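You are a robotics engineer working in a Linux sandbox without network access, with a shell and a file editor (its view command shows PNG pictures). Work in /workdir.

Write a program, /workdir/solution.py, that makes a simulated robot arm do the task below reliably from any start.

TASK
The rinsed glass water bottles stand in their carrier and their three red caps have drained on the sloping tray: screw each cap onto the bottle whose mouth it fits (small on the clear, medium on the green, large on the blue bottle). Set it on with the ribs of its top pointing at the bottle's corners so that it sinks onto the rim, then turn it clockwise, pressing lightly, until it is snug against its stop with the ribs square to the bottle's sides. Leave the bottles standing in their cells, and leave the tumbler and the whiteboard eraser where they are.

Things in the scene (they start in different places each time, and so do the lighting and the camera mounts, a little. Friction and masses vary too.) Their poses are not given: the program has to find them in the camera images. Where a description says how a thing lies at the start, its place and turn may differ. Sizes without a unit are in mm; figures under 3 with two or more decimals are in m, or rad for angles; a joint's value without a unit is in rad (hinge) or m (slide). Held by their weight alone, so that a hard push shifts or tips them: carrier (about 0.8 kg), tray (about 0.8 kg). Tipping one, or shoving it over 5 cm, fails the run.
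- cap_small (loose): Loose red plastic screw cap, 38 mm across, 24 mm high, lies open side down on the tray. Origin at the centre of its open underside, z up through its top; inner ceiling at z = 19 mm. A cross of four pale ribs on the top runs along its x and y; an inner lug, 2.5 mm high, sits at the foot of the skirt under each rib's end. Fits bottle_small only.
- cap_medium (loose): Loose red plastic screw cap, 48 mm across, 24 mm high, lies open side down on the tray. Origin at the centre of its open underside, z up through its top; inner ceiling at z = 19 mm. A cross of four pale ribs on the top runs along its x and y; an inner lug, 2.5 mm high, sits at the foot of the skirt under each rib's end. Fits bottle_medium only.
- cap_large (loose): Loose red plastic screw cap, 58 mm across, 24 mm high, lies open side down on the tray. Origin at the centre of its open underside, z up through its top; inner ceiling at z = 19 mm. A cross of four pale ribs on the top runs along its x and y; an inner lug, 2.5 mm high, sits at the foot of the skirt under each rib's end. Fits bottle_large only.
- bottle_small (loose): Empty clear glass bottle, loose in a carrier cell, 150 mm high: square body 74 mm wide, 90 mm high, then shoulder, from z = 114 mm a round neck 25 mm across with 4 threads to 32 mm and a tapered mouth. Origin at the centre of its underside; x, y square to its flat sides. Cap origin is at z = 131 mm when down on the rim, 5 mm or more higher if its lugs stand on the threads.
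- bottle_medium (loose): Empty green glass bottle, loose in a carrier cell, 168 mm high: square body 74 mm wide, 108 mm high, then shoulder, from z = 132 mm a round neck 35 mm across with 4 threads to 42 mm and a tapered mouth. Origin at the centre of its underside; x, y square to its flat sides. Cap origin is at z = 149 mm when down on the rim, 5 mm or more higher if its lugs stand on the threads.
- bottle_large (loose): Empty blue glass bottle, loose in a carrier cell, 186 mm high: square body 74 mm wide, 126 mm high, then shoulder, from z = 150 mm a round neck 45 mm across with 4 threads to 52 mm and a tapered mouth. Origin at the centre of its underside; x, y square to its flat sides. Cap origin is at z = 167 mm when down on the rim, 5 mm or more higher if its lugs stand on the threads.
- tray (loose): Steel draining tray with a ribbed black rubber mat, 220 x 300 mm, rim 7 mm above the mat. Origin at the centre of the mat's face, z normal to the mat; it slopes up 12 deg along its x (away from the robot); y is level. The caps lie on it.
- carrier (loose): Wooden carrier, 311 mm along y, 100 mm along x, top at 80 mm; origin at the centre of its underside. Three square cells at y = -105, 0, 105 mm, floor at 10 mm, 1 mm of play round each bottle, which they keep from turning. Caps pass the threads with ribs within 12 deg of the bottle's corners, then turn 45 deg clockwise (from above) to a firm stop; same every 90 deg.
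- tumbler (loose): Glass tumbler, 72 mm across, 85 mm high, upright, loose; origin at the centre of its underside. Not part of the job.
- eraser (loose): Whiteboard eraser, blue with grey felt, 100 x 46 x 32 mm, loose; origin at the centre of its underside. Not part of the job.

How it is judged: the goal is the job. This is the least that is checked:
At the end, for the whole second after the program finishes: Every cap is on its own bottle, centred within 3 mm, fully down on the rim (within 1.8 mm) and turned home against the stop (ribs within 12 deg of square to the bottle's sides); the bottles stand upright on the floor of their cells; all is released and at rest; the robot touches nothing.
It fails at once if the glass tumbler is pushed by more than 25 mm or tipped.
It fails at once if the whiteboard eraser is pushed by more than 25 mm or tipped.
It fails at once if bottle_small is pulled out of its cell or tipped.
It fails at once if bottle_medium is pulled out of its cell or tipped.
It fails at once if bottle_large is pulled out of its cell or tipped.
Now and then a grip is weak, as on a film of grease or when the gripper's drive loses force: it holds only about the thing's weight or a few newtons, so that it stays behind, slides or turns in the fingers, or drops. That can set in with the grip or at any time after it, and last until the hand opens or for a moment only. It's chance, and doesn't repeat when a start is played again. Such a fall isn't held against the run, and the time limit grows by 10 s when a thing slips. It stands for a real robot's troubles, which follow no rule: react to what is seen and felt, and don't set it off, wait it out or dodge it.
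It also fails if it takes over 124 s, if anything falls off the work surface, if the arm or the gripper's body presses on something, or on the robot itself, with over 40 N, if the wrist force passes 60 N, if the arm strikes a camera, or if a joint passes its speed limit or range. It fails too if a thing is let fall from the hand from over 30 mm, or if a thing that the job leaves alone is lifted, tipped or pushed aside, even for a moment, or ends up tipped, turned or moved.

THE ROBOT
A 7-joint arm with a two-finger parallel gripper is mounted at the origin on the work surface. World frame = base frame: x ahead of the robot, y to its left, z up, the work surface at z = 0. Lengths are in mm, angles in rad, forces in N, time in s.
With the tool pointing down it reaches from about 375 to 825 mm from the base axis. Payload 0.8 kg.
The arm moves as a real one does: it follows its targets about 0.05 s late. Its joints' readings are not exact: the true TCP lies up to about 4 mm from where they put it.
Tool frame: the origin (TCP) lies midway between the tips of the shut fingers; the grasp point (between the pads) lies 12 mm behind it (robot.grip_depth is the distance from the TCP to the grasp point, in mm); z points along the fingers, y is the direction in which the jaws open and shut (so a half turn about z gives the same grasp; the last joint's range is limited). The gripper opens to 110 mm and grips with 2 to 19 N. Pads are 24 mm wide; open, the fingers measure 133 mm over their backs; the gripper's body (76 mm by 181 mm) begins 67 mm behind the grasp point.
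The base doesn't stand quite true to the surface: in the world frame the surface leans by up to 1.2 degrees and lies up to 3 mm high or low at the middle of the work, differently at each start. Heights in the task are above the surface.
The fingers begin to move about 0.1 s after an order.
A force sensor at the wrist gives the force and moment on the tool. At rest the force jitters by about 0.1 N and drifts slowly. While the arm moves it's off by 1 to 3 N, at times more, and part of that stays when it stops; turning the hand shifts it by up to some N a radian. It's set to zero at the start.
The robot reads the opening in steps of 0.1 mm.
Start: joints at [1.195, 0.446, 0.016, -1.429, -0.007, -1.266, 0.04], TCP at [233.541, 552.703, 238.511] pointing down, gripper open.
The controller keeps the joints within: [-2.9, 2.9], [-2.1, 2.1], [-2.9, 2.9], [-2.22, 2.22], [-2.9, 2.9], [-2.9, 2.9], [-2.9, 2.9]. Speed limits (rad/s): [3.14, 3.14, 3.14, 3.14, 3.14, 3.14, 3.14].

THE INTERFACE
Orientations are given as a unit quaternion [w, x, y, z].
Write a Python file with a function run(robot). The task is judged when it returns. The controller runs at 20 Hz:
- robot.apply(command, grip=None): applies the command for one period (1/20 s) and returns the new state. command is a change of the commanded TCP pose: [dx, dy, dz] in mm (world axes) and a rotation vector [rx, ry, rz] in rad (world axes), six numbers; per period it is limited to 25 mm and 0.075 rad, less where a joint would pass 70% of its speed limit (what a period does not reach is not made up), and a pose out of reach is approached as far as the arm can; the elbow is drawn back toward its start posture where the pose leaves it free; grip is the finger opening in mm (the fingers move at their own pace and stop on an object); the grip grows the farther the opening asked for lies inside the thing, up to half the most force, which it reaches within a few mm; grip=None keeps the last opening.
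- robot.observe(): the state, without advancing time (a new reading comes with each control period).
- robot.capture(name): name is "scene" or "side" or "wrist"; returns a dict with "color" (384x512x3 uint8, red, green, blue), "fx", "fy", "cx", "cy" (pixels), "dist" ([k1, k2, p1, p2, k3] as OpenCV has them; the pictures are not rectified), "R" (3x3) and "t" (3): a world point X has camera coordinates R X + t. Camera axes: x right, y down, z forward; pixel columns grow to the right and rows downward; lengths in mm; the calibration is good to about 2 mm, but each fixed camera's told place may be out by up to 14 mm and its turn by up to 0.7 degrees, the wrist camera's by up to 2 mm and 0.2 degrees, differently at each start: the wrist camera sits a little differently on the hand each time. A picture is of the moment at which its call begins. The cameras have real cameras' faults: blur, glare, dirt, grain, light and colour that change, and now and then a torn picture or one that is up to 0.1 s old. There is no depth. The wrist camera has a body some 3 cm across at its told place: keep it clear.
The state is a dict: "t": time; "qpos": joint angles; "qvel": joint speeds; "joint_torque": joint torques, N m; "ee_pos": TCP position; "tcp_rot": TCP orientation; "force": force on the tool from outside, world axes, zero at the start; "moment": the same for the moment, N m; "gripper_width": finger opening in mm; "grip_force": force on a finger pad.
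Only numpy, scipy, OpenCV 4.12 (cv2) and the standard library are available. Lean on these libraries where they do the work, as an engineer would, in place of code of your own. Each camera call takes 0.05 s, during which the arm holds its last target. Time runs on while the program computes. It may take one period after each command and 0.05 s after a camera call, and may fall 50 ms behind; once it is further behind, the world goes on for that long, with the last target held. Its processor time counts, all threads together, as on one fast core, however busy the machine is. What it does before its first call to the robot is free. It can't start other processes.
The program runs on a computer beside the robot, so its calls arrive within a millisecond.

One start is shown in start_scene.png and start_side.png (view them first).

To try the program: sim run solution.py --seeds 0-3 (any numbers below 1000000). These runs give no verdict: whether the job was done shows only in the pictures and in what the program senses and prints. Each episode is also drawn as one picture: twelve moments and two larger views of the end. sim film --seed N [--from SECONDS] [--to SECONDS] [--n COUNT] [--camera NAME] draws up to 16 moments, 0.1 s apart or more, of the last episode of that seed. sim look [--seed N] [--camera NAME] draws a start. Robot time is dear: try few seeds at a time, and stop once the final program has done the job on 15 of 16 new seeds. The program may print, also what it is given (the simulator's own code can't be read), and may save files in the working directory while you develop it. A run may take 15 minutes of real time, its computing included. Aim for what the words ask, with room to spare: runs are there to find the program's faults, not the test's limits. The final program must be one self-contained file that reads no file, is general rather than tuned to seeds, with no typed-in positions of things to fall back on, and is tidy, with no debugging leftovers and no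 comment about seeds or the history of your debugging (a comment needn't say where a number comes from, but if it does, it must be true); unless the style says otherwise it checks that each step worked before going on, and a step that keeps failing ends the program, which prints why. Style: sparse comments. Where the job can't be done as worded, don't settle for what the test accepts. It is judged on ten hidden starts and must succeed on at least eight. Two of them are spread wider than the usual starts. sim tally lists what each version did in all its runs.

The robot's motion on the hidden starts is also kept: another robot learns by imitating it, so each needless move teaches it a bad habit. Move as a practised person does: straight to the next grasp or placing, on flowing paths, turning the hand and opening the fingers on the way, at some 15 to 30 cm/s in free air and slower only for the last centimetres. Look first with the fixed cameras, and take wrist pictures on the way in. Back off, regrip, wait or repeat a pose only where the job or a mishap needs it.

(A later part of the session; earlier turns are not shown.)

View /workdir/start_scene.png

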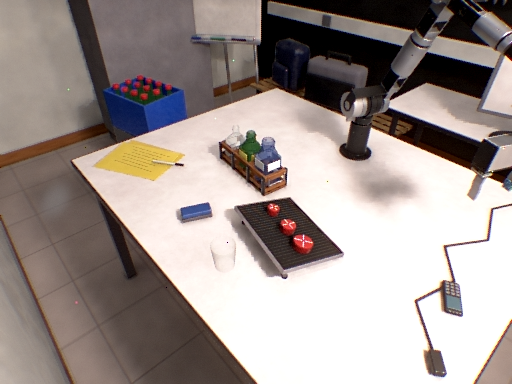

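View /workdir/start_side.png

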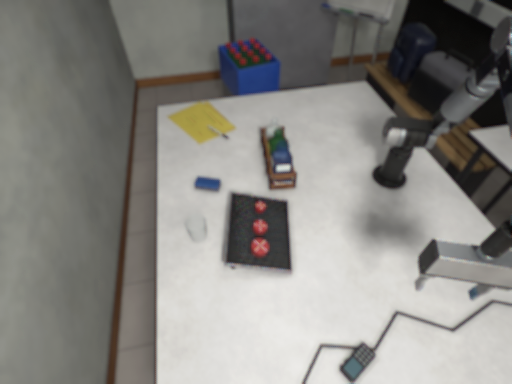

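```bash
cd /workdir; cat > ctl.py <<'E'


def locate_caps(view, tray):
    """Rough poses of the caps on the mat, smallest first."""
    red = top_view([view], [soft(view.crimson, 0.1, 0.25)], (tray[2] + 16,))
    red *= np.linalg.norm(GRID - tray[:2], axis=2) < 180
    rest, spots = red.copy(), []
    for _ in range(3):
        spot = peak(rest, 12)[0]
        near = np.linalg.norm(GRID - spot, axis=2) < 42
        spots.append((float(rest[near].sum()), spot))
        rest[near] = 0
    normal = frame(tray)[:, 2]
    poses = []
    for _, spot in sorted(spots, key=lambda s: s[0]):
        height = tray[2] + (CAP_HEIGHT - (spot - tray[:2]) @ normal[:2]) / normal[2]
        poses.append(np.r_[spot, height, tray[3:]])
    return poses


class Estimate:
    """A pose fused from several pictures; those taken fast, far or long ago count for less."""

    def __init__(self, pose, spread):
        self.prior, self.spread = pose, np.array(spread, float)
        self.pose, self.sights = pose, []

    def add(self, pose, information, doubt):
        self.sights.append([pose, information, doubt])
        self.sights = self.sights[-12:]
        sights = [(p, np.linalg.solve(np.eye(6) + i @ d, i)) for p, i, d in self.sights]
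        weights = np.ones(len(sights))
        for _ in range(5):
            total, pull = np.diag(self.spread ** -2.0), np.zeros(6)
            for w, (p, i) in zip(weights, sights):
                total += w * i
                pull += w * i @ (p - self.prior)
            self.pose = self.prior + np.linalg.solve(total, pull)
            weights = [1 / (1 + (p - self.pose) @ i @ (p - self.pose) / 6) for p, i in sights]

    def age(self, drift):
        for sight in self.sights:
            sight[2] = sight[2] + np.diag([drift ** 2] * 3 + [0] * 3)


# ---------------------------------------------------------------- arm

PERIOD = 0.05
SPEED = 280.0
ACCEL = 650.0
TURN_RATE = 0.9


class Failure(Exception):
    pass


def smooth(u):
    u = np.clip(u, 0, 1)
    return u * u * (3 - 2 * u)


def turn_between(start, end):
    return Rotation.from_matrix(end @ start.T).as_rotvec()


def turned(rotation, vector):
    return Rotation.from_rotvec(vector).as_matrix() @ rotation


def hand_rotation(axis, yaw):
    """The hand pointing against an upward axis, its camera on the side of the given bearing."""
    y = unit(np.cross((np.cos(yaw), np.sin(yaw), 0), axis))
    return np.c_[np.cross(axis, y), y, -axis]


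def bearing(v):
    return np.arctan2(v[1], v[0])


class Arm:
    """The robot with its commanded pose kept track of."""

    def __init__(self, robot):
        self.robot = robot
        self.read(robot.observe())
        self.p, self.R = self.tcp.copy(), self.rotation.copy()
        self.trim, self.trim_turn = np.zeros(3), np.zeros(3)
        self.sent = (self.p, self.R)
        self.opening, self.speed = self.width, 0.0
        self.velocity = np.zeros(3)

    def read(self, state):
        self.time, self.width = state["t"], state["gripper_width"]
        self.tcp = np.array(state["ee_pos"], float)
        self.rotation = Rotation.from_quat(state["tcp_rot"], scalar_first=True).as_matrix()
        self.force, self.moment = np.array(state["force"], float), np.array(state["moment"], float)
        self.grip_force = state["grip_force"]

    def step(self, p=None, R=None, opening=None):
        self.p = self.p if p is None else p
        self.R = self.R if R is None else R
        self.opening = self.opening if opening is None else float(opening)
        shift = self.p + self.trim - self.sent[0]
        turn = turn_between(self.sent[1], turned(self.R, self.trim_turn))
        shift *= min(1, 24 / max(np.linalg.norm(shift), 1e-9))
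        turn *= min(1, 0.072 / max(np.linalg.norm(turn), 1e-9))
        self.sent = (self.sent[0] + shift, turned(self.sent[1], turn))
        before, then = self.tcp, self.time
        self.read(self.robot.apply(np.r_[shift, turn], self.opening))
        self.velocity = (self.tcp - before) / max(self.time - then, PERIOD)

    def true_up(self):
        """Work off the servo's sideways error while moving slowly in free air."""
        error = self.p - self.tcp - 0.055 * self.velocity
        self.trim = self.trim + 0.15 * np.clip(error, -2, 2)
        self.trim_turn = self.trim_turn + 0.15 * turn_between(self.rotation, self.R)

    def look(self):
        self.read(self.robot.observe())
        view = View(self.robot.capture("wrist"))
        view.hide_hand(self.tcp, self.rotation, self.width)
        return view

    def doubt(self, distance):
        """Covariance of a wrist picture's pose: blur and delay grow with speed."""
        slip = 0.02 * self.velocity
        doubt = np.diag([1.0, 1.0, 4.0, 0, 0, 0]) * (distance / 300) ** 2
        doubt[:3, :3] += np.outer(slip, slip) + 0.1 * (slip @ slip) * np.eye(3)
        doubt[3:, 3:] = np.eye(3) * (0.005 ** 2 + 1e-5 * (slip @ slip))
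        return doubt


def arc(start, leave, end, arrive, handles):
    """Straight out, a Bezier curve, straight in; leave and arrive are the two straight parts."""
    a, d = start + leave, end + arrive
    b, c = a + unit(leave) * handles[0], d + unit(arrive) * handles[1]
    u = np.linspace(0, 1, 40)[:, None]
    curve = (1 - u) ** 3 * a + 3 * u * (1 - u) ** 2 * b + 3 * u * u * (1 - u) * c + u ** 3 * d
    points = np.vstack([start, curve, end])
    return points, np.r_[0, np.cumsum(np.linalg.norm(np.diff(points, axis=0), axis=1) + 1e-9)]


# ---------------------------------------------------------------- the job

TIP_HEIGHT = 5.0  # of the fingertips above a gripped cap's open side
FINGER_GAP = 9.0
FINGER_THICKNESS = 12.0


class Job:
    def __init__(self, robot):
        self.arm = Arm(robot)
        self.todo = [0, 1, 2]
        self.held = None
        self.in_hand = None
        self.first_look()

    def first_look(self):
        for _ in range(3):
            views = [View(self.arm.robot.capture(name)) for name in ("scene", "side")]
            carrier, self.tray = locate_carrier(views), locate_tray(views)
            if carrier is not None and self.tray is not None:
                break
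        else:
            raise Failure("the carrier or the tray is not to be seen")
        self.order = carrier[1]
        self.carrier = Estimate(carrier[0], (20, 20, 3, 0.008, 0.008, 0.1))
        self.caps = [Estimate(pose, (30, 30, 6, 0.02, 0.02, 3)) for pose in locate_caps(views[0], self.tray)]

    def seat(self, size):
        """Centre of the top of a cap that is down on its bottle."""
        return place(self.carrier.pose, np.array([0, CELLS[self.order.index(size)], SEAT[size] + CAP_HEIGHT]))

    # ------------------------------------------------------------ watching

    def watch_carrier(self, view):
        for size in range(3):
            if size not in self.todo:
                view.paint(view.hidden, cap_shape(size, 4) + self.seat(size))
        if self.held is not None:
            view.paint(view.hidden, place(self.held_pose(), cap_shape(self.held, 3)))
        known = len(self.carrier.sights) >= 2
        fit = fit_carrier([view], self.carrier.pose, self.order, self.carrier.spread,
                          (12, 4) if known else (32, 10, 4))
        if fit and np.linalg.eigvalsh(fit[1][:2, :2])[0] > 0.3:
            self.carrier.add(*fit, self.arm.doubt(np.linalg.norm(view.centre - fit[0][:3])))

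    def watch_caps(self, view, only=None):
        normal = frame(self.tray)[:, 2]
        for hull in red_blobs(view, 300):
            pixels = hull[:, 0].astype(float)
            if np.mean(sample(view.hidden, pixels, 1, 0)) > 0.15 or pixels.min() < 2 or pixels[:, 0].max() > 509:
                continue
            middle, sides, _ = cv2.minAreaRect(hull)
            ray = view.ray(middle)
            centre = view.centre + ray * ((self.tray[:3] - view.centre) @ normal + CAP_HEIGHT / 2) / (ray @ normal)
            radius = (min(sides) / 2 - 1.5) * view.depth(centre) / view.K[0, 0]
            size = min(self.todo, key=lambda s: abs(CAP_RADIUS[s] - radius))
            if only in (None, size) and abs(CAP_RADIUS[size] - radius) < 3:
                start = np.r_[centre + normal * CAP_HEIGHT / 2, self.tray[3:]]
                self.sight_cap(view, size, start)

    def sight_cap(self, view, size, start):
        cap = self.caps[size]
        fit = fit_cap(view, size, start.copy(), np.array([15, 15, 10, 0.02, 0.02, 1]))
        if fit and abs(fit[0][2] - start[2]) < 18:
            fit[0][5] = cap.pose[5] + wrap(fit[0][5] - cap.pose[5], QUARTER)
            cap.add(*fit, self.arm.doubt(view.depth(fit[0][:3])))

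    def held_pose(self):
        centre, axes = self.in_hand
        axes = self.arm.rotation @ axes
        lean = np.cross(UP, axes[:, 2])
        lean = unit(lean) * np.arccos(np.clip(axes[2, 2], -1, 1))
        yaw = bearing(turned(axes, -lean)[:, 0])
        return np.r_[self.arm.tcp + self.arm.rotation @ centre, lean[:2], yaw]

    def watch_held(self, view):
        fit = fit_cap(view, self.held, self.held_pose(), np.array([3, 3, 2, 0.03, 0.03, 1]))
        if fit:
            self.note_in_hand(fit[0])
        log("held", fit and self.in_hand[0], fit and np.degrees(Rotation.from_matrix(self.in_hand[1] @ np.diag([1,-1,-1])).as_rotvec()))
        return fit is not None

    def note_in_hand(self, pose):
        self.in_hand = (self.arm.rotation.T @ (pose[:3] - self.arm.tcp), self.arm.rotation.T @ frame(pose))

    # ------------------------------------------------------------ moving

    def clearance(self, tcps, rotations, width):
        """Least distance from the hand to the bottles and the carrier over a series of poses."""
        reach = width / 2 + FINGER_THICKNESS
        hand = np.vstack([box((-12, 12), (-reach, 0, reach), (0, -40)), ring(width / 2, TIP_HEIGHT, 8),
                          box((-38, 0, 38), (-90, -60, 60, 90), (-78,)), box((83,), (-6, 24), (-135,))])
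        points = np.einsum("nij,kj->nki", rotations, hand) + tcps[:, None]
        x, y, z = ((points - self.carrier.pose[:3]) @ frame(self.carrier.pose)).reshape(-1, 3).T
        least = np.max([np.abs(x) - 55, np.abs(y) - 165, z - CARRIER_TOP], 0).min()
        for size, cell in zip(self.order, CELLS):
            body = np.max([np.abs(x) - 37, np.abs(y - cell) - 37, z - BODY_TOP[size] - 12], 0)
            neck = np.maximum(np.hypot(x, y - cell) - CAP_RADIUS[size], z - MOUTH[size] - 5)
            least = min(least, body.min(), neck.min())
        return least

    def plan(self, end, end_rotation, leave, arrive, width):
        """The shortest arc that keeps clear of the bottles."""
        arm = self.arm
        turn = turn_between(arm.R, end_rotation)
        share = smooth(np.linspace(0, 1, 20))[:, None]
        rotations = Rotation.from_rotvec(share * turn).as_matrix() @ arm.R
        span = np.linalg.norm((end - arm.p)[:2])
        least = np.clip(0.2 * span, 5, 45)
        arcs = [arc(arm.p, leave, end, arrive, (least + a, least + b))
                for a in (0, 30, 70, 120, 180, 250) for b in (0, 30, 70, 120, 180, 250)]
        best = (-np.inf, None)
        for points, run in sorted(arcs, key=lambda a: a[1][-1]):
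            room = self.clearance(points[2:-1:2], rotations, width)
            ends = min(self.clearance(points[[1, -2]], rotations[[0, -1]], width), 16)
            if room >= ends - 2:
                return points, run
            if room > best[0]:
                best = (room, (points, run))
        return best[1]

    def travel(self, goal, leave, arrive, opening, watch, end_speed):
        """Fly to a goal that the wrist pictures taken on the way keep correcting."""
        arm = self.arm
        end, end_rotation = goal()
        points, run = self.plan(end, end_rotation, leave, arrive, max(opening, arm.width) if self.held is None else arm.width)
        start_rotation, first, last, length = arm.R, run[1], run[-2], run[-1]
        angle = np.linalg.norm(turn_between(start_rotation, end_rotation))
        top = np.clip(TURN_RATE * (last - first) / max(1.5 * angle, 1e-3), 40, SPEED)
        aim, aim_rotation = end, end_rotation
        s, count, clock = 0.0, 0, arm.robot.observe()["t"]
        while s < length or np.linalg.norm(goal()[0] - aim) > 0.5:
            count += 1
            picture = count % 4 == 0 and length - s > 8
            now = arm.robot.observe()["t"]
            dt = np.clip(now + PERIOD * (1.5 if picture else 1) - clock, PERIOD / 2, 1.6 * PERIOD)
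            clock = now + PERIOD * (1.5 if picture else 1)
            left = length - s
            brake = min(np.sqrt(end_speed ** 2 + 1.2 * ACCEL * left), end_speed + 2.6 * left)
            arm.speed = min(arm.speed + ACCEL * dt, top, brake)
            s = min(length, s + arm.speed * dt)
            target, target_rotation = goal()
            aim = aim + unit(target - aim) * min(0.35 * np.linalg.norm(target - aim), 5)
            aim_rotation = turned(aim_rotation, np.clip(0.35 * turn_between(aim_rotation, target_rotation), -0.03, 0.03))
            share = smooth((s - first) / (last - first))
            p = np.array([np.interp(s, run, points[:, k]) for k in range(3)]) + share * (aim - end)
            arm.step(p, turned(start_rotation, share * turn_between(start_rotation, aim_rotation)),
                     opening if s >= first else None)
            if s > last and arm.speed < 90:
                arm.true_up()
            if picture:
                watch(arm.look(), s, length - s)

    # ------------------------------------------------------------ picking

    def grasp_pose(self, size, yaw):
        pose = self.caps[size].pose
        axis = frame(pose)[:, 2]
        return pose[:3] - axis * (CAP_HEIGHT - TIP_HEIGHT), hand_rotation(axis, yaw)

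    def choose_yaw(self, size):
        """Bearing of the hand that keeps it clear of other caps and of the bottles with little turning."""
        radial, now = bearing(self.caps[size].pose), bearing(self.arm.R[:, 0])
        width = 2 * (CAP_RADIUS[size] + FINGER_GAP)

        def cost(yaw):
            tcp, rotation = self.grasp_pose(size, yaw)
            total = 0.5 * abs(wrap(yaw - now)) + abs(yaw - radial - 0.3)
            for other in self.todo:
                if other != size:
                    x, y, _ = np.abs((self.caps[other].pose[:3] - tcp) @ rotation)
                    gap = np.hypot(max(x - 12, 0), max(y - width / 2 - FINGER_THICKNESS, 0)) - CAP_RADIUS[other]
                    total += 0.3 * max(0, 13 - gap)
            return total + 0.2 * max(0, 20 - self.clearance(tcp[None], rotation[None], width))

        return min(radial + np.radians(np.arange(-100, 101, 5)), key=cost)

    def pick(self, size, leave):
        arm, cap = self.arm, self.caps[size]
        yaw = self.choose_yaw(size)
        cap.age(2)

        def watch(view, gone, left):
            if left < 130 and cap.sights:
                self.sight_cap(view, size, cap.pose)
            elif np.linalg.norm((view.centre - self.tray[:3])[:2]) < 300:
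                self.watch_caps(view)
            else:
                self.watch_carrier(view)
            log("pick", left, cap.sights and D(cap.sights[-1][0]), D(cap.pose))

        diameter = 2 * CAP_RADIUS[size]
        self.travel(lambda: self.grasp_pose(size, yaw), leave, 45 * frame(cap.pose)[:, 2],
                    diameter + 2 * FINGER_GAP, watch, 25)
        arm.speed = 0
        for _ in range(20):
            arm.step(opening=diameter - 12)
            if arm.grip_force > 12:
                break
        log("grip", arm.width, arm.grip_force)
        self.held = size
        self.note_in_hand(cap.pose)
        self.watch_held(arm.look())

    # ------------------------------------------------------------ capping

    def capping_pose(self, size, height, yaw):
        """Hand pose that holds the cap above its seat with the ribs at a yaw to the carrier."""
        centre, axes = self.in_hand
        carrier = frame(self.carrier.pose)
        rotation = hand_rotation(carrier[:, 2], bearing(self.arm.R[:, 0]))
        ribs = bearing(carrier.T @ rotation @ axes[:, 0])
        rotation = turned(rotation, carrier[:, 2] * wrap(yaw - ribs))
        return self.seat(size) + height * carrier[:, 2] - rotation @ centre, rotation

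    def carry(self, size):
        arm = self.arm
        ribs = self.held_pose()[5]
        hand = bearing(arm.R[:, 0])
        wanted = (hand + bearing(self.seat(size)) + 0.4) / 2
        yaw = ribs + wanted - hand - self.carrier.pose[5]
        yaw += wrap(QUARTER / 2 - yaw, QUARTER)
        self.carrier.age(1.5)

        def watch(view, gone, left):
            if left > 200 or left < 40:
                self.watch_held(view)
            if left < 260:
                self.watch_carrier(view)
                log("carry", left, self.seat(size), D(self.carrier.pose), self.carrier.sights and D(self.carrier.sights[-1][0]))

        self.travel(lambda: self.capping_pose(size, 25, yaw), -30 * arm.R[:, 2], 25 * UP, arm.opening, watch, 25)

    def screw(self, size):
        arm = self.arm
        log("screw", self.seat(size), self.held_pose()[:3])
        zero = np.r_[arm.force, arm.moment]
        for i in range(80):
            f = arm.force - zero[:3]
            if i < 3:
                zero = 0.5 * zero + 0.5 * np.r_[arm.force, arm.moment]
                f *= 0
            side = f[:2] * max(0, 1 - 0.8 / max(np.linalg.norm(f[:2]), 1e-6))
            arm.step(arm.p + np.r_[np.clip(0.1 * side, -0.5, 0.5), -np.clip(0.3 * (4 - f[2]), -0.5, 1.0)])
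            log("down", self.held_pose()[:3] - self.seat(size), arm.p - arm.tcp, arm.force - zero[:3], 1000 * (arm.moment - zero[3:]), arm.grip_force)
            if f[2] > 3.3 and abs(arm.velocity[2]) < 2:
                break
        angle = 0
        for i in range(60):
            f = arm.force - zero[:3]
            side = f[:2] * max(0, 1 - 0.8 / max(np.linalg.norm(f[:2]), 1e-6))
            d = -0.03 if angle > -0.65 else -0.012
            angle += d
            R = turned(arm.R, -arm.R[:, 2] * d)
            p = arm.p + (arm.R - R) @ self.in_hand[0]
            arm.step(p + np.r_[np.clip(0.1 * side, -0.5, 0.5), -np.clip(0.1 * (3 - f[2]), -0.5, 0.5)], R)
            log("turn", np.degrees(angle), np.degrees(wrap(self.held_pose()[5] - self.carrier.pose[5], QUARTER)), self.held_pose()[:3] - self.seat(size), arm.force - zero[:3], 1000 * (arm.moment - zero[3:]), arm.grip_force)
            if arm.moment[2] - zero[5] > 0.25 or angle < -1.0:
                break
        view = arm.look()
        self.watch_held(view)
        log("end", size, np.degrees(wrap(self.held_pose()[5] - self.carrier.pose[5], QUARTER)), self.held_pose()[:3] - self.seat(size))
        for _ in range(6):
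            arm.step(opening=2 * (CAP_RADIUS[size] + FINGER_GAP))
        self.held, arm.speed = None, 0
        self.todo.remove(size)

    def run(self):
        arm, leave = self.arm, np.array([0, 0, 1e-3])
        while self.todo:
            size = min(self.todo, key=lambda s: np.linalg.norm(self.caps[s].pose[:2] - arm.p[:2]))
            self.pick(size, leave)
            self.carry(size)
            self.screw(size)
            leave = 28 * UP
        for k in range(12):
            arm.step(arm.p + UP * 4)


def run(robot):
    try:
        Job(robot).run()
    except Failure as failure:
        print("Stopped:", failure)
E
cat > devtail.py <<'E'

import os,pickle
np.set_printoptions(precision=1,suppress=True,linewidth=200)
D=lambda p:np.r_[p[:3],np.degrees(p[3:])]
_L=[];_R=[None]
def log(*a):
    _L.append('%.2f '%_R[0].observe()['t']+' '.join('%.2f'%x if isinstance(x,float) else str(x) for x in a))
class Rec:
    def __init__(s,r): s.r=r;s.steps=[];s.pics=[];s.grip_depth=r.grip_depth
    def observe(s): return s.r.observe()
    def apply(s,c,g=None):
        st=s.r.apply(c,g);s.steps.append((st,np.array(c),g));return st
    def capture(s,n):
        st=s.r.observe();c=s.r.capture(n);s.pics.append((n,st,c));return c
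_run=run
def run(robot):
    r=_R[0]=Rec(robot)
    try: _run(r)
    finally:
        tag='%d_%d'%(os.getpid(),int(r.pics[0][2]['t'][0]*100)%100000)
        print('TAG',tag)
        open('/workdir/d/r%s.txt'%tag,'w').write('\n'.join(_L))
        pickle.dump((r.steps,r.pics),open('/workdir/d/r%s.pkl'%tag,'wb'))
E
cat > go.sh <<'E'
#!/bin/bash
cd /workdir
cat vis.py ctl.py devtail.py > dev.py
sim run dev.py --seeds $1 | tee last.txt
python3 - <<'P'
import re,os
seed=None
for l in open('/workdir/last.txt'):
    m=re.match(r'seed (\d+):',l)
    if m: seed=m[1]
    m=re.search(r'TAG (\S+)',l)
    if m:
        for e in ('txt','pkl'): os.rename(f'/workdir/d/r{m[1]}.{e}',f'/workdir/d/s{seed}.{e}')
P
E
chmod +x go.sh; ./go.sh 1; cat d/s1.txt
```

```text
seed 1: ran (33.57 s, 0.07 s of it while the program computed)
  peaks (forces smoothed over 0.04 s; joint_speed as a share of its limit): {'wrist_N': 9.21, 'joint_speed': 0.5}
  printed:
    TAG 12285_39769
seed 1 drawn, picture: /workdir/pics/film_9_1.png
1 run
0.42 pick 698.69 [] [510.  -20.   72.9  -2.5 -11.7 -12. ]
0.67 pick 638.69 [] [510.  -20.   72.9  -2.5 -11.7 -12. ]
0.92 pick 568.69 [] [510.  -20.   72.9  -2.5 -11.7 -12. ]
1.17 pick 498.69 [] [510.  -20.   72.9  -2.5 -11.7 -12. ]
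1.42 pick 428.69 [] [510.  -20.   72.9  -2.5 -11.7 -12. ]
1.67 pick 358.69 [] [510.  -20.   72.9  -2.5 -11.7 -12. ]
1.92 pick 288.69 [] [510.  -20.   72.9  -2.5 -11.7 -12. ]
2.17 pick 218.69 [472.8 -46.6  63.3  -3.2 -11.7 -21.3] [472.1 -43.7  66.7  -2.7 -11.7 -21.3]
2.42 pick 148.69 [472.8 -46.6  63.3  -3.2 -11.7 -21.3] [472.1 -43.7  66.7  -2.7 -11.7 -21.3]
2.67 pick 78.69 [473.3 -44.8  70.   -3.7 -11.6 -22.2] [473.  -45.   67.7  -2.9 -11.7 -21.8]
2.92 pick 33.70 [474.  -46.7  69.   -3.  -11.  -21.1] [473.8 -46.7  67.8  -3.  -11.5 -21.4]
3.17 pick 11.63 [473.8 -47.3  65.1  -2.8 -11.2 -20.9] [473.8 -47.1  66.5  -2.9 -11.4 -21.1]
4.47 grip 37.40 9.50
4.52 held [ -0.1  -0.9 -16.7] [ 0.7 -0.3 44.2]
4.77 held [ -0.2  -0.9 -16.5] [ 0.8  0.6 44.2]
5.02 held [ -0.8  -1.  -15.3] [ 1.2  0.4 44.3]
5.02 carry 259.82 [440.9 192.2 160.6] [422.9 295.7  -4.4   0.1  -0.1  10. ] [423.  297.   -8.    0.1  -0.4  10. ]
5.27 carry 189.82 [440.9 192.2 160.6] [422.9 295.7  -4.4   0.1  -0.1  10. ] [423.  297.   -8.    0.1  -0.4  10. ]
5.52 carry 119.82 [440.  193.5 160.4] [422.1 297.1  -4.5   0.1  -0.1  10. ] [420.  301.5  -6.    0.2  -0.3  10. ]
5.77 carry 56.57 [439.7 194.6 160.5] [421.3 298.2  -4.4   0.1  -0.1  10.2] [418.  303.2  -4.1   0.2   0.4  12.2]
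6.02 held [ -2.4  -1.1 -12.2] [ 0.7 -0.1 44.2]
6.02 carry 22.85 [440.1 195.7 161.2] [420.8 299.   -3.7   0.    0.1  10.5] [420.2 299.2   1.3  -0.2   1.3  11.2]
6.27 held [-3.5 -1.3 -9.8] [ 1.1  0.7 44.2]
6.27 carry 6.31 [441.  196.  161.7] [420.8 299.1  -3.2  -0.    0.3  10.6] [420.3 298.9   0.9  -0.3   1.7  10.7]
6.57 screw [441.  196.  161.7] [439.8 195.5 185.1]
6.62 down [-1.  -0.6 23.2] [1.  0.6 0.5] [-0.  -0.2 -0.2] [ 1.4 11.8  9.4] 9.50
6.67 down [-0.7 -0.5 23.1] [ 0.7  0.5 -0.3] [-0.6 -0.6  0.3] [-11.5  39.3 -12.6] 9.50
6.72 down [ 0.1 -0.1 22.9] [-0.2  0.1 -1.2] [-0.5 -0.8  0.2] [-5.8 -9.8 -9.9] 9.50
6.77 down [ 1.   0.3 22.7] [-1.  -0.3 -2. ] [-0.  -0.2  0. ] [ 1.8 -1.8 -5.1] 9.50
6.82 down [ 1.7  0.6 22.5] [-1.8 -0.7 -2.7] [ 0.3  0.2 -0.7] [ 15.1 -10.9  -9.4] 9.50
6.87 down [ 1.9  0.7 21.8] [-1.9 -0.7 -3.1] [ 0.6  0.4 -0.1] [ 1.1 -5.  -5.2] 9.50
6.92 down [ 1.7  0.6 20.9] [-1.7 -0.6 -3.1] [-0.5  0.4 -0.4] [  3.1   0.5 -10.3] 9.50
6.97 down [ 1.4  0.4 19.9] [-1.5 -0.5 -3.1] [-0.4  0.4  0.3] [ 9.8  3.7 -0.9] 9.50
7.02 down [ 1.2  0.3 18.9] [-1.3 -0.3 -3.2] [ 0.1 -0.  -0.1] [ 0.   3.9 -4. ] 9.50
7.07 down [ 1.   0.2 17.9] [-1.1 -0.2 -3.2] [ 0.5 -0.3 -0.1] [ 7.4  1.3 -0.1] 9.50
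7.12 down [ 0.9  0.1 16.7] [-1.  -0.2 -3. ] [-0.4  0.9  0.3] [-11.2  -0.2   5. ] 9.50
7.17 down [ 0.8  0.  15.5] [-0.8 -0.1 -2.8] [-0.5  0.6 -0.2] [-2.3 41.3  4. ] 9.50
7.22 down [ 0.6 -0.  14.3] [-0.7 -0.  -2.6] [-0.1  0.2 -0.5] [ 7.3 30.  -5.2] 9.50
7.27 down [ 0.5 -0.  13.1] [-0.6 -0.  -2.4] [-0.  -0.5 -0.3] [ 0.6 35.1  7.5] 9.50
7.32 down [ 0.5 -0.  12. ] [-0.6 -0.  -2.2] [-0.4 -0.4 -0.1] [22.8 32.5 -1.4] 9.50
7.37 down [ 0.6 -0.  10.9] [-0.6 -0.  -2.2] [-0.3 -0.1  1.1] [  3.8 -21.1   6.7] 9.50
7.42 down [ 0.5 -0.1  9.9] [-0.5  0.1 -2.1] [-0.4 -0.4  0.2] [-42.1 113.9   1.6] 9.50
7.47 down [ 0.3 -0.2  8.8] [-0.3  0.2 -2. ] [-0.2 -0.4  0.6] [-14.1 120.7   8.2] 9.50
7.52 down [ 0.2 -0.2  7.8] [-0.3  0.1 -1.9] [-0.8 -0.   0.2] [  0.2 138.5  -7.5] 9.50
7.57 down [ 0.2 -0.1  6.7] [-0.3  0.1 -1.9] [-1.  -0.2 -0.1] [  6.1 144.8  10.4] 9.50
7.62 down [ 0.2 -0.1  5.7] [-0.3  0.  -1.8] [-1.  -0.  -0.3] [  0.4 159.    0.4] 9.50
7.67 down [ 0.2 -0.1  4.7] [-0.3  0.  -1.8] [-0.8 -0.8  0. ] [  5.4 160.8  -3.6] 9.50
7.72 down [ 0.2 -0.1  3.7] [-0.3  0.  -1.8] [-0.6  0.1  0.9] [ 15.1 182.7   8.4] 9.50
7.77 down [ 0.5 -0.   3.5] [-0.6 -0.  -2.6] [-2.7 -0.8  9.5] [-65.6 529.4  -1.6] 9.50
7.82 down [1.  0.1 3.4] [-1.4 -0.2 -2. ] [-2.2 -0.1  9. ] [-64.9 386.    1.5] 9.50
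7.87 turn -1.72 44.50 [1.2 0.1 3.4] [-2.6 -0.3  8.8] [-106.9  419.5    8.7] 9.50
7.92 turn -3.44 43.11 [1.2 0.3 3.4] [-2.7 -1.5  9.6] [-186.8  392.    17. ] 9.50
7.97 turn -5.16 41.52 [1.  0.4 3.4] [-0.6  0.4  6.9] [-64.1 245.3   0.9] 9.50
8.02 turn -6.88 39.84 [0.8 0.4 3.5] [-0.7  1.   4.3] [-0.  55.9 -9.8] 9.50
8.07 turn -8.59 38.11 [0.5 0.3 3.5] [-0.9  1.6  0.8] [ 17.2 -32.9  -1.8] 9.50
8.12 turn -10.31 36.38 [0.3 0.2 3.6] [ 0.3  0.5 -0. ] [-7.9 -5.4 -4.5] 9.50
8.17 turn -12.03 34.65 [0.2 0.2 3.6] [ 0.2 -0.3 -0.3] [-3.2 14.6 -7.1] 9.50
8.22 turn -13.75 32.93 [0.2 0.1 3.5] [0.5 1.2 1.6] [ 78.3 -39.2  -3.6] 9.50
8.27 turn -15.47 31.22 [0.1 0.2 3.5] [-0.   1.   4.4] [132.6 -68.6  -9.6] 9.50
8.32 turn -17.19 29.50 [0.  0.2 3.5] [-0.   0.9  4.5] [ 162.6 -104.8   -0.9] 9.50
8.37 turn -18.91 27.79 [-0.1  0.3  3.5] [0.5 1.4 4.4] [ 207.8 -184.6  -15.2] 9.50
8.42 turn -20.63 26.08 [-0.2  0.3  3.5] [1.4 1.4 5.1] [ 205.2 -201.7   -0.6] 9.50
8.47 turn -22.35 24.36 [-0.3  0.2  3.5] [1.4 1.4 3.6] [ 222.9 -220.8   -1.4] 9.50
8.52 turn -24.06 22.63 [-0.4  0.2  3.5] [0.6 1.6 5. ] [ 220.3 -225.1   -2.5] 9.50
8.57 turn -25.78 20.92 [-0.4  0.2  3.4] [1.2 1.7 5. ] [ 218.6 -235.7   -1.5] 9.50
8.62 turn -27.50 19.19 [-0.5  0.1  3.5] [1.4 2.1 3.5] [ 185.7 -226.4  -10.3] 9.50
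8.67 turn -29.22 17.46 [-0.6  0.1  3.5] [0.5 1.5 3.8] [ 167.2 -229.4    2.3] 9.50
8.72 turn -30.94 15.74 [-0.6  0.1  3.5] [1.  1.1 3.8] [ 184.6 -237.    -2.9] 9.50
8.77 turn -32.66 14.02 [-0.6  0.2  3.5] [1.6 1.2 3.7] [ 194.7 -259.7   -6.8] 9.50
8.82 turn -34.38 12.30 [-0.5  0.3  3.5] [1.5 0.8 3.6] [ 193.2 -270.1   10.2] 9.50
8.87 turn -36.10 10.58 [-0.5  0.4  3.5] [0.9 0.8 3.4] [ 207.1 -283.    -5.6] 9.50
8.92 turn -37.82 8.86 [-0.5  0.4  3.5] [-0.1  1.6  3.2] [ 173.  -212.    -4.3] 9.50
8.97 turn -38.50 7.46 [-0.5  0.3  3.5] [0.7 1.1 3.4] [ 197.3 -212.3  -13.3] 9.50
9.02 turn -39.19 6.60 [-0.5  0.3  3.5] [1.  1.1 2.9] [ 179.4 -240.2   -6.8] 9.50
9.07 turn -39.88 5.85 [-0.7  0.3  3.5] [1.1 1.4 3.2] [ 163.1 -227.5   -1.9] 9.50
9.12 turn -40.57 5.13 [-0.8  0.3  3.6] [0.7 1.  2. ] [ 132.  -208.5   -8.1] 9.50
9.17 turn -41.25 4.41 [-0.8  0.3  3.6] [0.6 0.9 1.2] [ 117.1 -164.1   -9.3] 9.50
9.22 turn -41.94 3.70 [-0.8  0.3  3.6] [0.8 1.  1.3] [  93.2 -158.7   -2.1] 9.50
9.27 turn -42.63 2.99 [-0.8  0.3  3.6] [0.4 1.1 0.6] [  86.6 -121.2   -3.5] 9.50
9.32 turn -43.32 2.29 [-0.7  0.4  3.6] [0.1 0.7 1.2] [  6.7 -48.4 -10.3] 9.50
9.37 turn -44.00 1.58 [-0.6  0.4  3.6] [-0.3 -0.   1.9] [-43.6   3.1 -16.9] 9.50
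9.42 turn -44.69 0.88 [-0.5  0.4  3.6] [-0.4  0.7  1.4] [-31.8  -3.   -6. ] 9.50
9.47 turn -45.38 0.18 [-0.5  0.5  3.6] [-0.4  0.7  1.5] [-29.7 -14.3  -2. ] 9.50
9.52 turn -46.07 -0.52 [-0.4  0.5  3.6] [-0.5  0.5  1.7] [-2.6  4.4  9.4] 9.50
9.57 turn -46.75 -1.22 [-0.2  0.6  3.6] [-0.2  1.1  2.2] [28.6  2.5 -5.3] 9.50
9.62 turn -47.44 -1.92 [-0.   0.7  3.6] [-0.8  0.9  2.3] [66.3 24.  13. ] 9.50
9.67 turn -48.13 -2.60 [0.1 0.8 3.5] [-0.4  0.4  2.8] [ 0.5 80.6 52.5] 9.50
9.72 turn -48.82 -3.25 [0.2 1.  3.5] [-0.5  0.8  4.1] [54.  85.6 78.6] 9.50
9.77 turn -49.50 -3.90 [0.4 1.3 3.5] [-0.6  1.1  5.4] [86.8 90.4 95.9] 9.50
9.82 turn -50.19 -4.56 [0.5 1.6 3.5] [0.1 1.3 4.8] [160.6  43.4 101.1] 9.50
9.87 turn -50.88 -5.19 [0.6 1.8 3.5] [-0.8  0.9  5.4] [ 55.2 195.  153.1] 9.50
9.92 turn -51.57 -5.84 [0.7 1.8 3.5] [-2.1  1.   6.1] [ 42.2 310.1 239.3] 9.50
9.97 turn -52.25 -6.47 [0.7 1.8 3.4] [-1.8  1.   6.1] [ 56.9 241.9 290.9] 9.50
10.02 held [-4.3 -1.5 -8.7] [ 0.9  0.6 43.6]
10.02 end 0 -5.83 [0.3 2.5 2.3]
10.57 pick 379.19 [] [ 495.  -100.    73.3   -2.5  -11.7  -12. ]
10.82 pick 342.94 [] [ 495.  -100.    73.3   -2.5  -11.7  -12. ]
11.07 pick 306.68 [] [ 495.  -100.    73.3   -2.5  -11.7  -12. ]
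11.32 pick 270.43 [] [ 495.  -100.    73.3   -2.5  -11.7  -12. ]
11.57 pick 234.17 [] [ 495.  -100.    73.3   -2.5  -11.7  -12. ]
11.82 pick 197.92 [] [ 495.  -100.    73.3   -2.5  -11.7  -12. ]
12.07 pick 161.67 [] [ 495.  -100.    73.3   -2.5  -11.7  -12. ]
12.32 pick 125.41 [] [ 495.  -100.    73.3   -2.5  -11.7  -12. ]
12.57 pick 89.16 [] [ 495.  -100.    73.3   -2.5  -11.7  -12. ]
12.82 pick 52.91 [ 457.6 -127.3   68.4   -2.5  -11.5   -3.1] [ 457.5 -126.6   69.4   -2.5  -11.6   -3. ]
13.07 pick 21.85 [ 458.1 -128.9   65.9   -2.4  -11.4   -2.4] [ 458.3 -128.3   67.6   -2.5  -11.5   -2.7]
13.32 pick 5.82 [ 458.1 -129.2   64.3   -2.2  -11.6   -2.4] [ 458.4 -128.7   66.2   -2.4  -11.6   -2.6]
14.67 grip 57.53 9.50
14.72 held [ -2.3  -0.9 -17.3] [-0.3  0.5 36.5]
14.97 held [ -2.3  -1.  -17.2] [-0.2  0.8 36.5]
15.22 held [ -2.6  -1.  -16.7] [-0.5  1.5 36.4]
15.47 held [ -3.  -1. -16.] [-1.3  2.2 36.1]
15.72 held [ -3.9  -1.1 -14.4] [-2.9  3.1 35.6]
15.97 held [ -5.   -1.2 -12.3] [-2.8  2.  35.8]
16.22 held [ -5.   -1.1 -12.3] [-2.8  2.  35.8]
16.47 carry 193.88 [402.5 402.3 197.4] [420.7 299.   -3.6  -0.    0.3  10.6] [419.4 298.2  -7.6   0.1   0.5  10.8]
16.72 carry 123.88 [402.4 402.4 197. ] [420.7 299.1  -4.   -0.    0.3  10.6] [420.6 299.2  -7.4  -0.3   0.7  11.3]
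16.97 carry 59.36 [402.4 402.4 197. ] [420.7 299.1  -4.   -0.    0.3  10.6] [420.6 299.2  -7.4  -0.3   0.7  11.3]
17.22 held [ -8.5  -0.5 -16.1] [-3.2  1.2 35.7]
17.22 carry 24.22 [402.7 402.5 196.5] [420.9 298.7  -4.3  -0.2   0.3  10.6] [421.6 296.5  -5.9  -0.9   0.5  10.5]
17.47 held [ -3.7  -0.9 -14.9] [-2.2  1.4 35.9]
17.47 carry 6.98 [403.1 401.6 196.2] [421.1 297.8  -4.6  -0.2   0.3  10.5] [420.1 295.8  -5.   -0.3   0.6   9.8]
17.77 screw [403.1 401.6 196.2] [403.1 401.6 221.4]
17.82 down [-0.2  0.  24.9] [ 0.3  0.4 -0.9] [ 0.2  0.1 -0.1] [-25.4  -2.9   8.5] 9.50
17.87 down [-0.1  0.4 24.3] [ 0.2  0.1 -1.3] [0.8 0.  0.7] [ -3.4 -31.8  -6. ] 9.50
17.92 down [ 0.1  0.6 23.5] [-0.1 -0.1 -1.5] [ 0.4 -0.1  0.2] [-62.4 -57.9  -3.2] 9.50
17.97 down [ 0.5  0.6 22.7] [-0.4 -0.2 -1.7] [ 0.6 -0.3  0.5] [-75.1 -98.8   6.3] 9.50
18.02 down [ 0.7  0.6 21.7] [-0.6 -0.1 -1.7] [ 0.6 -0.5  0.9] [-102.7 -188.6   11.8] 9.50
18.07 down [ 0.8  0.5 20.8] [-0.7 -0.  -1.7] [ 1.2 -0.2  0.7] [-121.4 -187.7   12.3] 9.50
18.12 down [ 0.6  0.3 19.5] [-0.5  0.2 -1.4] [ 1.2 -0.8  0.3] [-134.  -182.8   -0.7] 9.50
18.17 down [ 0.4  0.1 18.2] [-0.3  0.3 -1.1] [ 0.6 -0.8  0.3] [-132.6 -203.5   -2.6] 9.50
18.22 down [ 0.4  0.1 17.1] [-0.2  0.3 -1. ] [ 1.2 -0.9  0.6] [-106.9 -214.2    0.3] 9.50
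18.27 down [ 0.3  0.2 16. ] [-0.1  0.2 -1. ] [ 1.2 -0.6  0.5] [-101.8 -227.1    0.1] 9.50
18.32 down [ 0.3  0.2 15.1] [-0.   0.1 -1. ] [ 1.3 -0.5  0.5] [-133.  -259.3   11.5] 9.50
18.37 down [ 0.5  0.3 14.3] [-0.2 -0.  -1.3] [ 0.9 -0.9  2.3] [-105.7 -251.1    5.6] 9.50
18.42 down [ 0.3  0.3 13.4] [ 0.1 -0.1 -0.8] [ 1.  -1.   0.3] [ -97.6 -212.4   -1.7] 9.50
18.47 down [ 0.1  0.3 12.4] [ 0.3 -0.  -0.9] [ 0.7 -0.8  0.6] [-100.1 -205.4   -0.1] 9.50
18.52 down [ 0.1  0.2 11.5] [ 0.3 -0.  -0.9] [ 0.6 -0.6  0.6] [-101.  -216.4    3.9] 9.50
18.57 down [ 0.1  0.2 10.4] [ 0.3 -0.  -0.9] [ 0.3 -1.1  0.5] [-105.3 -223.7    2.3] 9.50
18.62 down [0.5 0.2 9.8] [-0.  -0.  -1.2] [ 1.5 -1.   3.5] [-200.6 -291.    -9.1] 9.50
18.67 down [ 0.7 -0.1  9.6] [-0.2  0.2 -1.2] [ 0.7 -2.3  6.7] [-335.   -77.9   11.2] 9.50
18.72 down [ 0.7 -0.3  9.6] [-0.2  0.2 -0.7] [ 1.  -1.6  6.1] [-221.3 -162.2    0.1] 9.50
18.77 turn -1.72 44.57 [ 0.6 -0.4  9.6] [ 1.3 -0.5  6.3] [-133.4 -247.1   35. ] 9.50
18.82 turn -3.44 43.14 [ 0.1 -0.7  9.6] [ 1.9 -0.3  7.6] [  92.3 -366.7   38. ] 9.50
18.87 turn -5.16 41.49 [-0.1 -0.8  9.7] [1.9 0.2 6.7] [  73.2 -412.    25.9] 9.50
18.92 turn -6.88 39.78 [-0.1 -0.9  9.7] [ 1.8 -0.1  5.1] [  71.  -383.4   28.4] 9.50
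18.97 turn -8.59 38.07 [-0.2 -1.   9.7] [1.7 0.5 4.3] [  89.8 -410.9   25.1] 9.50
19.02 turn -10.31 36.35 [-0.2 -1.   9.7] [1.6 0.3 4.5] [ 108.2 -401.3   30.9] 9.50
19.07 turn -12.03 34.64 [-0.3 -1.   9.7] [ 1.3 -0.2  3.5] [ 112.1 -394.4   32.7] 9.50
19.12 turn -13.75 32.92 [-0.3 -0.9  9.7] [ 1.3 -0.3  3.4] [ 114.2 -380.6   24. ] 9.50
19.17 turn -15.47 31.21 [-0.4 -0.9  9.7] [ 0.8 -0.7  4.2] [ 121.3 -347.1   27.3] 9.50
19.22 turn -17.19 29.50 [-0.4 -0.9  9.7] [1.6 0.3 4.3] [ 120.7 -330.9   30.2] 9.50
19.27 turn -18.91 27.79 [-0.5 -0.9  9.7] [2.2 0.  3.1] [ 133.1 -368.3   29. ] 9.50
19.32 turn -20.63 26.07 [-0.5 -0.9  9.7] [ 1.8 -0.4  3.5] [ 106.8 -332.4   32.3] 9.50
19.37 turn -22.35 24.35 [-0.5 -0.9  9.7] [ 1.3 -0.4  3.6] [ 113.9 -295.2   33. ] 9.50
19.42 turn -24.06 22.63 [-0.4 -0.9  9.7] [1.3 0.3 3.8] [ 148.9 -272.2   22.2] 9.50
19.47 turn -25.78 20.92 [-0.5 -0.9  9.7] [0.6 0.1 3.4] [ 131.6 -260.    25.7] 9.50
19.52 turn -27.50 19.20 [-0.5 -0.8  9.7] [0.8 0.9 3.3] [ 144.6 -259.7   36.6] 9.50
19.57 turn -29.22 17.49 [-0.5 -0.8  9.7] [1.  0.3 2.8] [ 141.9 -254.3   34.7] 9.50
19.62 turn -30.94 15.78 [-0.5 -0.7  9.7] [0.1 0.6 3.5] [ 171.1 -256.9   33.2] 9.50
19.67 turn -32.66 14.06 [-0.6 -0.7  9.7] [-0.4  0.1  3.5] [ 178.6 -251.2   10.2] 9.50
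19.72 turn -34.38 12.34 [-0.6 -0.7  9.7] [0.3 0.2 3.4] [ 180.1 -242.9   22.6] 9.50
19.77 turn -36.10 10.62 [-0.6 -0.6  9.7] [ 1.5 -0.1  3. ] [ 202.5 -251.6   24.5] 9.50
19.82 turn -37.82 8.91 [-0.7 -0.6  9.7] [ 1.7 -0.   3. ] [ 211.7 -229.4   14.1] 9.50
19.87 turn -38.50 7.51 [-0.6 -0.6  9.7] [0.7 0.4 2.8] [ 219.2 -187.     3.4] 9.50
19.92 turn -39.19 6.64 [-0.6 -0.7  9.7] [0.6 0.4 2.7] [ 223.6 -199.4   14.4] 9.50
19.97 turn -39.88 5.89 [-0.6 -0.7  9.7] [0.5 0.7 2. ] [ 198.7 -165.9   12.3] 9.50
20.02 turn -40.57 5.17 [-0.5 -0.7  9.7] [0.  0.4 0.9] [ 183.9 -152.     8.8] 9.50
20.07 turn -41.25 4.45 [-0.3 -0.7  9.7] [-0.7 -0.   1.3] [ 148.6 -137.2   11.7] 9.50
20.12 turn -41.94 3.73 [-0.  -0.7  9.7] [-0.7  0.6  0.8] [167.8 -69.7  -0.4] 9.50
20.17 turn -42.63 3.02 [ 0.  -0.6  9.7] [-0.7  0.3  1.4] [119.9  19.2   4.4] 9.50
20.22 turn -43.32 2.32 [ 0.1 -0.5  9.7] [-1.3  0.6  1.4] [82.9 93.6 15.5] 9.50
20.27 turn -44.00 1.62 [ 0.2 -0.5  9.7] [-0.4  0.5  0.7] [103.1  93.4  16.2] 9.50
20.32 turn -44.69 0.92 [ 0.3 -0.4  9.7] [-1.2 -0.3  0.6] [102.4  88.3   1.1] 9.50
20.37 turn -45.38 0.23 [ 0.4 -0.4  9.7] [-1.1 -0.3  1.2] [132.4  91.1  16. ] 9.50
20.42 turn -46.07 -0.45 [ 0.4 -0.3  9.7] [-1.2  0.4  0.9] [113.2 146.2  49.9] 9.50
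20.47 turn -46.75 -1.13 [ 0.7 -0.3  9.7] [-0.7 -0.5  0.8] [51.6 77.4 62.3] 9.50
20.52 turn -47.44 -1.83 [ 1.  -0.3  9.6] [-0.7 -0.3  2.1] [63.1 38.9 78.6] 9.50
20.57 turn -48.13 -2.52 [ 1.3 -0.2  9.6] [-0.9 -0.3  1.7] [147.9  36.8 136.8] 9.50
20.62 turn -48.82 -3.11 [ 1.3 -0.1  9.6] [-1.3 -1.   1.9] [ 63.1  80.7 287.3] 9.50
20.67 held [ -4.5  -1.1 -13.2] [-1.9  2.4 35.9]
20.67 end 2 -3.08 [ 0.6 -0.6  8. ]
21.22 pick 653.03 [] [ 480.  -170.    73.3   -2.5  -11.7  -12. ]
21.47 pick 593.03 [] [ 480.  -170.    73.3   -2.5  -11.7  -12. ]
21.72 pick 523.03 [] [ 480.  -170.    73.3   -2.5  -11.7  -12. ]
21.97 pick 453.03 [] [ 480.  -170.    73.3   -2.5  -11.7  -12. ]
22.22 pick 383.03 [] [ 480.  -170.    73.3   -2.5  -11.7  -12. ]
22.47 pick 313.03 [] [ 480.  -170.    73.3   -2.5  -11.7  -12. ]
22.72 pick 243.03 [] [ 480.  -170.    73.3   -2.5  -11.7  -12. ]
22.97 pick 173.03 [] [ 480.  -170.    73.3   -2.5  -11.7  -12. ]
23.22 pick 103.03 [] [ 480.  -170.    73.3   -2.5  -11.7  -12. ]
23.47 pick 46.23 [] [ 480.  -170.    73.3   -2.5  -11.7  -12. ]
23.72 pick 17.77 [] [ 480.  -170.    73.3   -2.5  -11.7  -12. ]
25.07 grip 35.97 0.00
25.12 held None None
25.37 held None None
25.62 held None None
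25.87 held None None
26.12 held None None
26.37 held None None
26.62 held None None
26.62 carry 227.69 [422.9 298.9 179.6] [420.1 298.1  -3.4  -0.3   0.9  10.6] [416.7 300.3  -5.3  -0.1   0.8  11.4]
26.87 carry 164.95 [422.6 298.7 179.6] [420.  297.9  -3.4  -0.3   0.8  10.5] [419.5 300.3   0.6  -0.3   0.6  11.1]
27.12 carry 102.22 [422.6 298.7 179.6] [420.  297.9  -3.4  -0.3   0.8  10.5] [419.5 300.3   0.6  -0.3   0.6  11.1]
27.37 carry 47.06 [422.3 298.5 179.7] [420.2 297.9  -3.2  -0.2   0.7  10.5] [421.2 300.4   0.3  -0.1   0.8  10.5]
27.62 held None None
27.62 carry 18.18 [422.2 298.2 179.5] [420.2 297.5  -3.4  -0.2   0.6  10.6] [419.4 297.4  -8.9  -0.3   0.7  11. ]
28.02 screw [422.2 298.2 179.5] [422.4 297.9 205. ]
28.07 down [ 0.2 -0.5 24.9] [ 0.1  0.6 -0.9] [ 0.1 -0.4  0.1] [-7.4  5.5 -3.3] 0.00
28.12 down [ 0.2 -0.3 24.3] [ 0.1  0.4 -1.3] [0.3 0.1 0.4] [ 0.4 13.9  2.2] 0.00
28.17 down [ 0.2 -0.2 23.4] [ 0.1  0.3 -1.4] [-0.4  0.4 -0.2] [-5.1 -2.   0.8] 0.00
28.22 down [ 0.1 -0.2 22.4] [ 0.2  0.3 -1.4] [-0.2  0.4  0.1] [ -2.2  -0.6 -10.7] 0.00
28.27 down [-0.  -0.2 21.2] [ 0.3  0.4 -1.2] [-0.4 -0.5 -0.3] [  2.1  -9.5 -18.6] 0.00
28.32 down [-0.1 -0.3 20.1] [ 0.4  0.4 -1.1] [-0.1 -0.5 -0.2] [-6.1 -0.2  0.1] 0.00
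28.37 down [-0.2 -0.3 19.1] [ 0.5  0.4 -1.1] [-0.1 -0.6 -0.3] [-6.   3.2 -8.8] 0.00
28.42 down [-0.2 -0.3 18. ] [ 0.5  0.4 -1. ] [-0.2 -0.5 -0.1] [-1.3 -3.5  9.5] 0.00
28.47 down [-0.2 -0.3 17. ] [ 0.5  0.4 -1. ] [ 0.1 -0.4  0.3] [-10.8 -22.6   5.4] 0.14
28.52 down [ 0.1 -0.3 16.3] [ 0.2  0.4 -1.3] [ 0.4 -0.7  2.3] [-82.  -85.5  -0.3] 0.70
28.57 down [ 0.4 -0.3 15.7] [-0.1  0.4 -1.2] [-0.  -0.9  2.3] [ -96.6 -114.7   -9. ] 0.94
28.62 down [ 0.6 -0.3 15.3] [-0.3  0.4 -1.3] [-0.1 -0.8  3. ] [-127.1 -129.4    0.8] 1.12
28.67 down [ 0.7 -0.3 15.1] [-0.5  0.4 -1.4] [ 0.2 -0.9  3.7] [-156.7 -155.7  -14.9] 1.38
28.72 down [ 0.8 -0.4 14.9] [-0.5  0.4 -1.3] [ 0.1 -0.9  5.1] [-159.7 -178.3  -10. ] 1.83
28.77 down [ 0.7 -0.4 14.9] [-0.5  0.4 -0.9] [ 0.8 -0.5  5.6] [-118.5 -281.9    3.4] 2.10
28.82 turn -1.72 44.54 [ 0.7 -0.3 14.9] [2.3 0.6 4.9] [  55.7 -519.4   20.9] 2.24
28.87 turn -3.44 43.11 [ 0.3 -0.3 14.8] [1.7 0.7 7.7] [ 150.6 -486.7   27.3] 2.67
28.92 turn -5.16 41.49 [ 0.1 -0.3 14.8] [2.8 1.9 6.6] [ 412.8 -785.9   64.6] 2.83
28.97 turn -6.88 39.80 [ 0.  -0.  14.9] [2.9 1.8 4.2] [ 409.2 -719.7   58.9] 2.14
29.02 turn -8.59 38.11 [ 0.1  0.2 14.9] [3.8 2.1 3.4] [ 430.1 -758.6   71.9] 2.05
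29.07 turn -10.31 36.38 [ 0.   0.2 14.7] [2.9 0.9 1. ] [ 208.6 -558.4   37.8] 1.21
29.12 turn -12.03 34.66 [ 0.2  0.  14.4] [3.6 2.  3.5] [ 364.3 -699.4   73.3] 2.17
29.17 turn -13.75 32.93 [ 0.4  0.2 14.2] [2.6 2.2 2.9] [ 344.2 -688.4   61.8] 1.97
29.22 turn -15.47 31.23 [ 0.6  0.4 14.1] [1.7 2.6 2.3] [ 398.  -723.3   59.8] 2.05
29.27 turn -17.19 29.51 [ 0.9  0.7 14.1] [2.7 1.8 1.9] [ 399.9 -730.5   81. ] 2.00
29.32 turn -18.91 27.76 [ 0.4  0.2 13.7] [ 0.8 -1.1  0.2] [ -14.2 -438.1   25.4] 0.93
29.37 turn -20.63 25.98 [ 0.  -0.5 12.9] [0.9 0.3 0.2] [ -30.8 -277.3    0.7] 0.55
29.42 turn -22.35 24.24 [-0.2 -0.9 12.2] [1.2 0.4 0.3] [ -16.8 -278.2   13.1] 0.53
29.47 turn -24.06 22.52 [-0.6 -1.3 11.6] [0.7 0.1 0.2] [ -33.1 -271.6   14.1] 0.52
29.52 turn -25.78 20.79 [-0.9 -1.5 11.1] [ 0.9 -0.1 -0.8] [ -30.2 -273.5    5.9] 0.49
29.57 turn -27.50 19.07 [-1.2 -1.8 10.6] [ 1.6 -0.3 -0. ] [  -8.4 -254.2   19.5] 0.55
29.62 turn -29.22 17.38 [-1.2 -1.7 10.3] [1.5 0.1 1.2] [  57.9 -299.5   39.8] 0.92
29.67 turn -30.94 15.68 [-1.  -1.4 10.3] [2.  0.3 1.3] [  76.3 -315.8   38.6] 1.01
29.72 turn -32.66 13.97 [-0.8 -1.2 10.2] [1.2 0.7 2.1] [  74.5 -302.7   38.2] 1.12
29.77 turn -34.38 12.26 [-0.6 -1.  10.2] [-0.1  0.6  2. ] [ 105.4 -293.7   42.7] 1.23
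29.82 turn -36.10 10.55 [-0.5 -0.8 10.2] [0.6 0.6 1.6] [ 110.4 -320.    39.6] 1.29
29.87 turn -37.82 8.84 [-0.4 -0.7 10.2] [1.3 1.2 3.6] [ 139.4 -313.1   52.7] 1.38
29.92 turn -38.50 7.45 [-0.3 -0.6 10.2] [ 0.5 -0.2  2.3] [ 146.6 -268.1   49.8] 1.37
29.97 turn -39.19 6.58 [-0.3 -0.5 10.3] [1.1 0.8 2.1] [ 106.3 -286.7   51.4] 1.27
30.02 turn -39.88 5.81 [-0.1 -0.4 10.3] [0.9 0.3 1.2] [  78.6 -244.    41.4] 1.04
30.07 turn -40.57 5.08 [ 0.1 -0.3 10.4] [0.2 0.3 1.4] [  35.3 -180.9   40.6] 0.83
30.12 turn -41.25 4.35 [ 0.4 -0.1 10.4] [-0.6 -0.1  0.9] [  22.4 -146.5   16.3] 0.67
30.17 turn -41.94 3.64 [ 0.6 -0.  10.5] [-0.7 -0.1  0.3] [  27.6 -111.5   11.1] 0.55
30.22 turn -42.63 2.94 [ 0.8  0.1 10.5] [-0.3  0.1  0.2] [  27.3 -117.    15.8] 0.51
30.27 turn -43.32 2.24 [ 1.   0.2 10.5] [-0.  -0.1  0.4] [  28.  -144.3   17.7] 0.51
30.32 turn -44.00 1.54 [ 1.2  0.3 10.4] [-0.1 -0.   0.5] [  0.8 -89.3  16.2] 0.59
30.37 turn -44.69 0.84 [ 1.4  0.4 10.4] [-0.  -0.3  1. ] [-32.5 -58.4  15.1] 0.67
30.42 turn -45.38 0.14 [ 1.6  0.5 10.4] [-0.2 -0.2  0.6] [-59.  -62.1  -2.3] 0.75
30.47 turn -46.07 -0.55 [ 1.8  0.6 10.4] [-0.1 -0.8  1.1] [-75.9 -73.8  16.9] 0.84
30.52 turn -46.75 -1.24 [ 2.1  0.7 10.3] [-0.8 -1.   1.4] [-82.4 -90.3  16.6] 0.96
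30.57 turn -47.44 -1.93 [ 2.3  0.7 10.3] [ 0.1 -0.8  1.8] [ -76.4 -105.3   14.8] 1.04
30.62 turn -48.13 -2.62 [ 2.4  0.8 10.3] [-0.2 -0.8  2.7] [ -87.2 -157.3   24.6] 1.06
30.67 turn -48.82 -3.31 [ 2.6  0.9 10.3] [-0.3 -0.   2. ] [ -77.5 -205.5   26.6] 1.06
30.72 turn -49.50 -4.00 [ 2.8  0.9 10.3] [-0.1 -0.1  1.7] [ -65.  -280.1   33.1] 0.92
30.77 turn -50.19 -4.69 [ 2.9  0.9 10.2] [-0.5 -0.3  1.5] [ -58.8 -338.9   33.2] 1.04
30.82 turn -50.88 -5.38 [ 3.1  0.9 10.2] [ 0.7 -1.1  2.3] [ -71.1 -402.7   42.9] 1.16
30.87 turn -51.57 -6.07 [ 3.2  1.  10.2] [ 0.8 -0.9  2.4] [ -52.  -449.7   46.9] 1.26
30.92 turn -52.25 -6.76 [ 3.2  1.  10.1] [ 2.  -0.8  1.9] [ -61.4 -484.2   39.7] 1.37
30.97 turn -52.94 -7.44 [ 3.3  1.  10.1] [ 2.  -0.5  1.8] [ -48.9 -526.6   54.9] 1.48
31.02 turn -53.63 -8.12 [ 3.4  1.  10. ] [ 1.6 -0.8  2.3] [ -68.  -552.6   71.5] 1.64
31.07 turn -54.32 -8.81 [ 3.6  1.  10. ] [ 2.1 -0.2  3.2] [ -40.6 -613.5   77.2] 1.71
31.12 turn -55.00 -9.50 [ 3.7  1.  10. ] [ 2.4 -0.1  2.6] [ -48.7 -644.2   74.2] 1.80
31.17 turn -55.69 -10.19 [3.8 1.  9.9] [ 2.1 -0.1  3.4] [ -52.5 -660.2   85. ] 1.89
31.22 turn -56.38 -10.88 [4.  1.  9.9] [ 2.1 -0.   3.9] [ -70.1 -685.6   79.1] 1.99
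31.27 turn -57.07 -11.57 [4.1 1.  9.9] [ 2.8 -0.1  3.7] [ -78.8 -704.1   73.3] 1.98
31.32 turn -57.75 -12.26 [4.3 1.  9.8] [ 2.5 -0.1  3.6] [ -84.4 -702.6   66.8] 1.94
31.37 held None None
31.37 end 1 -12.26 [4.3 1.  9.8]
```

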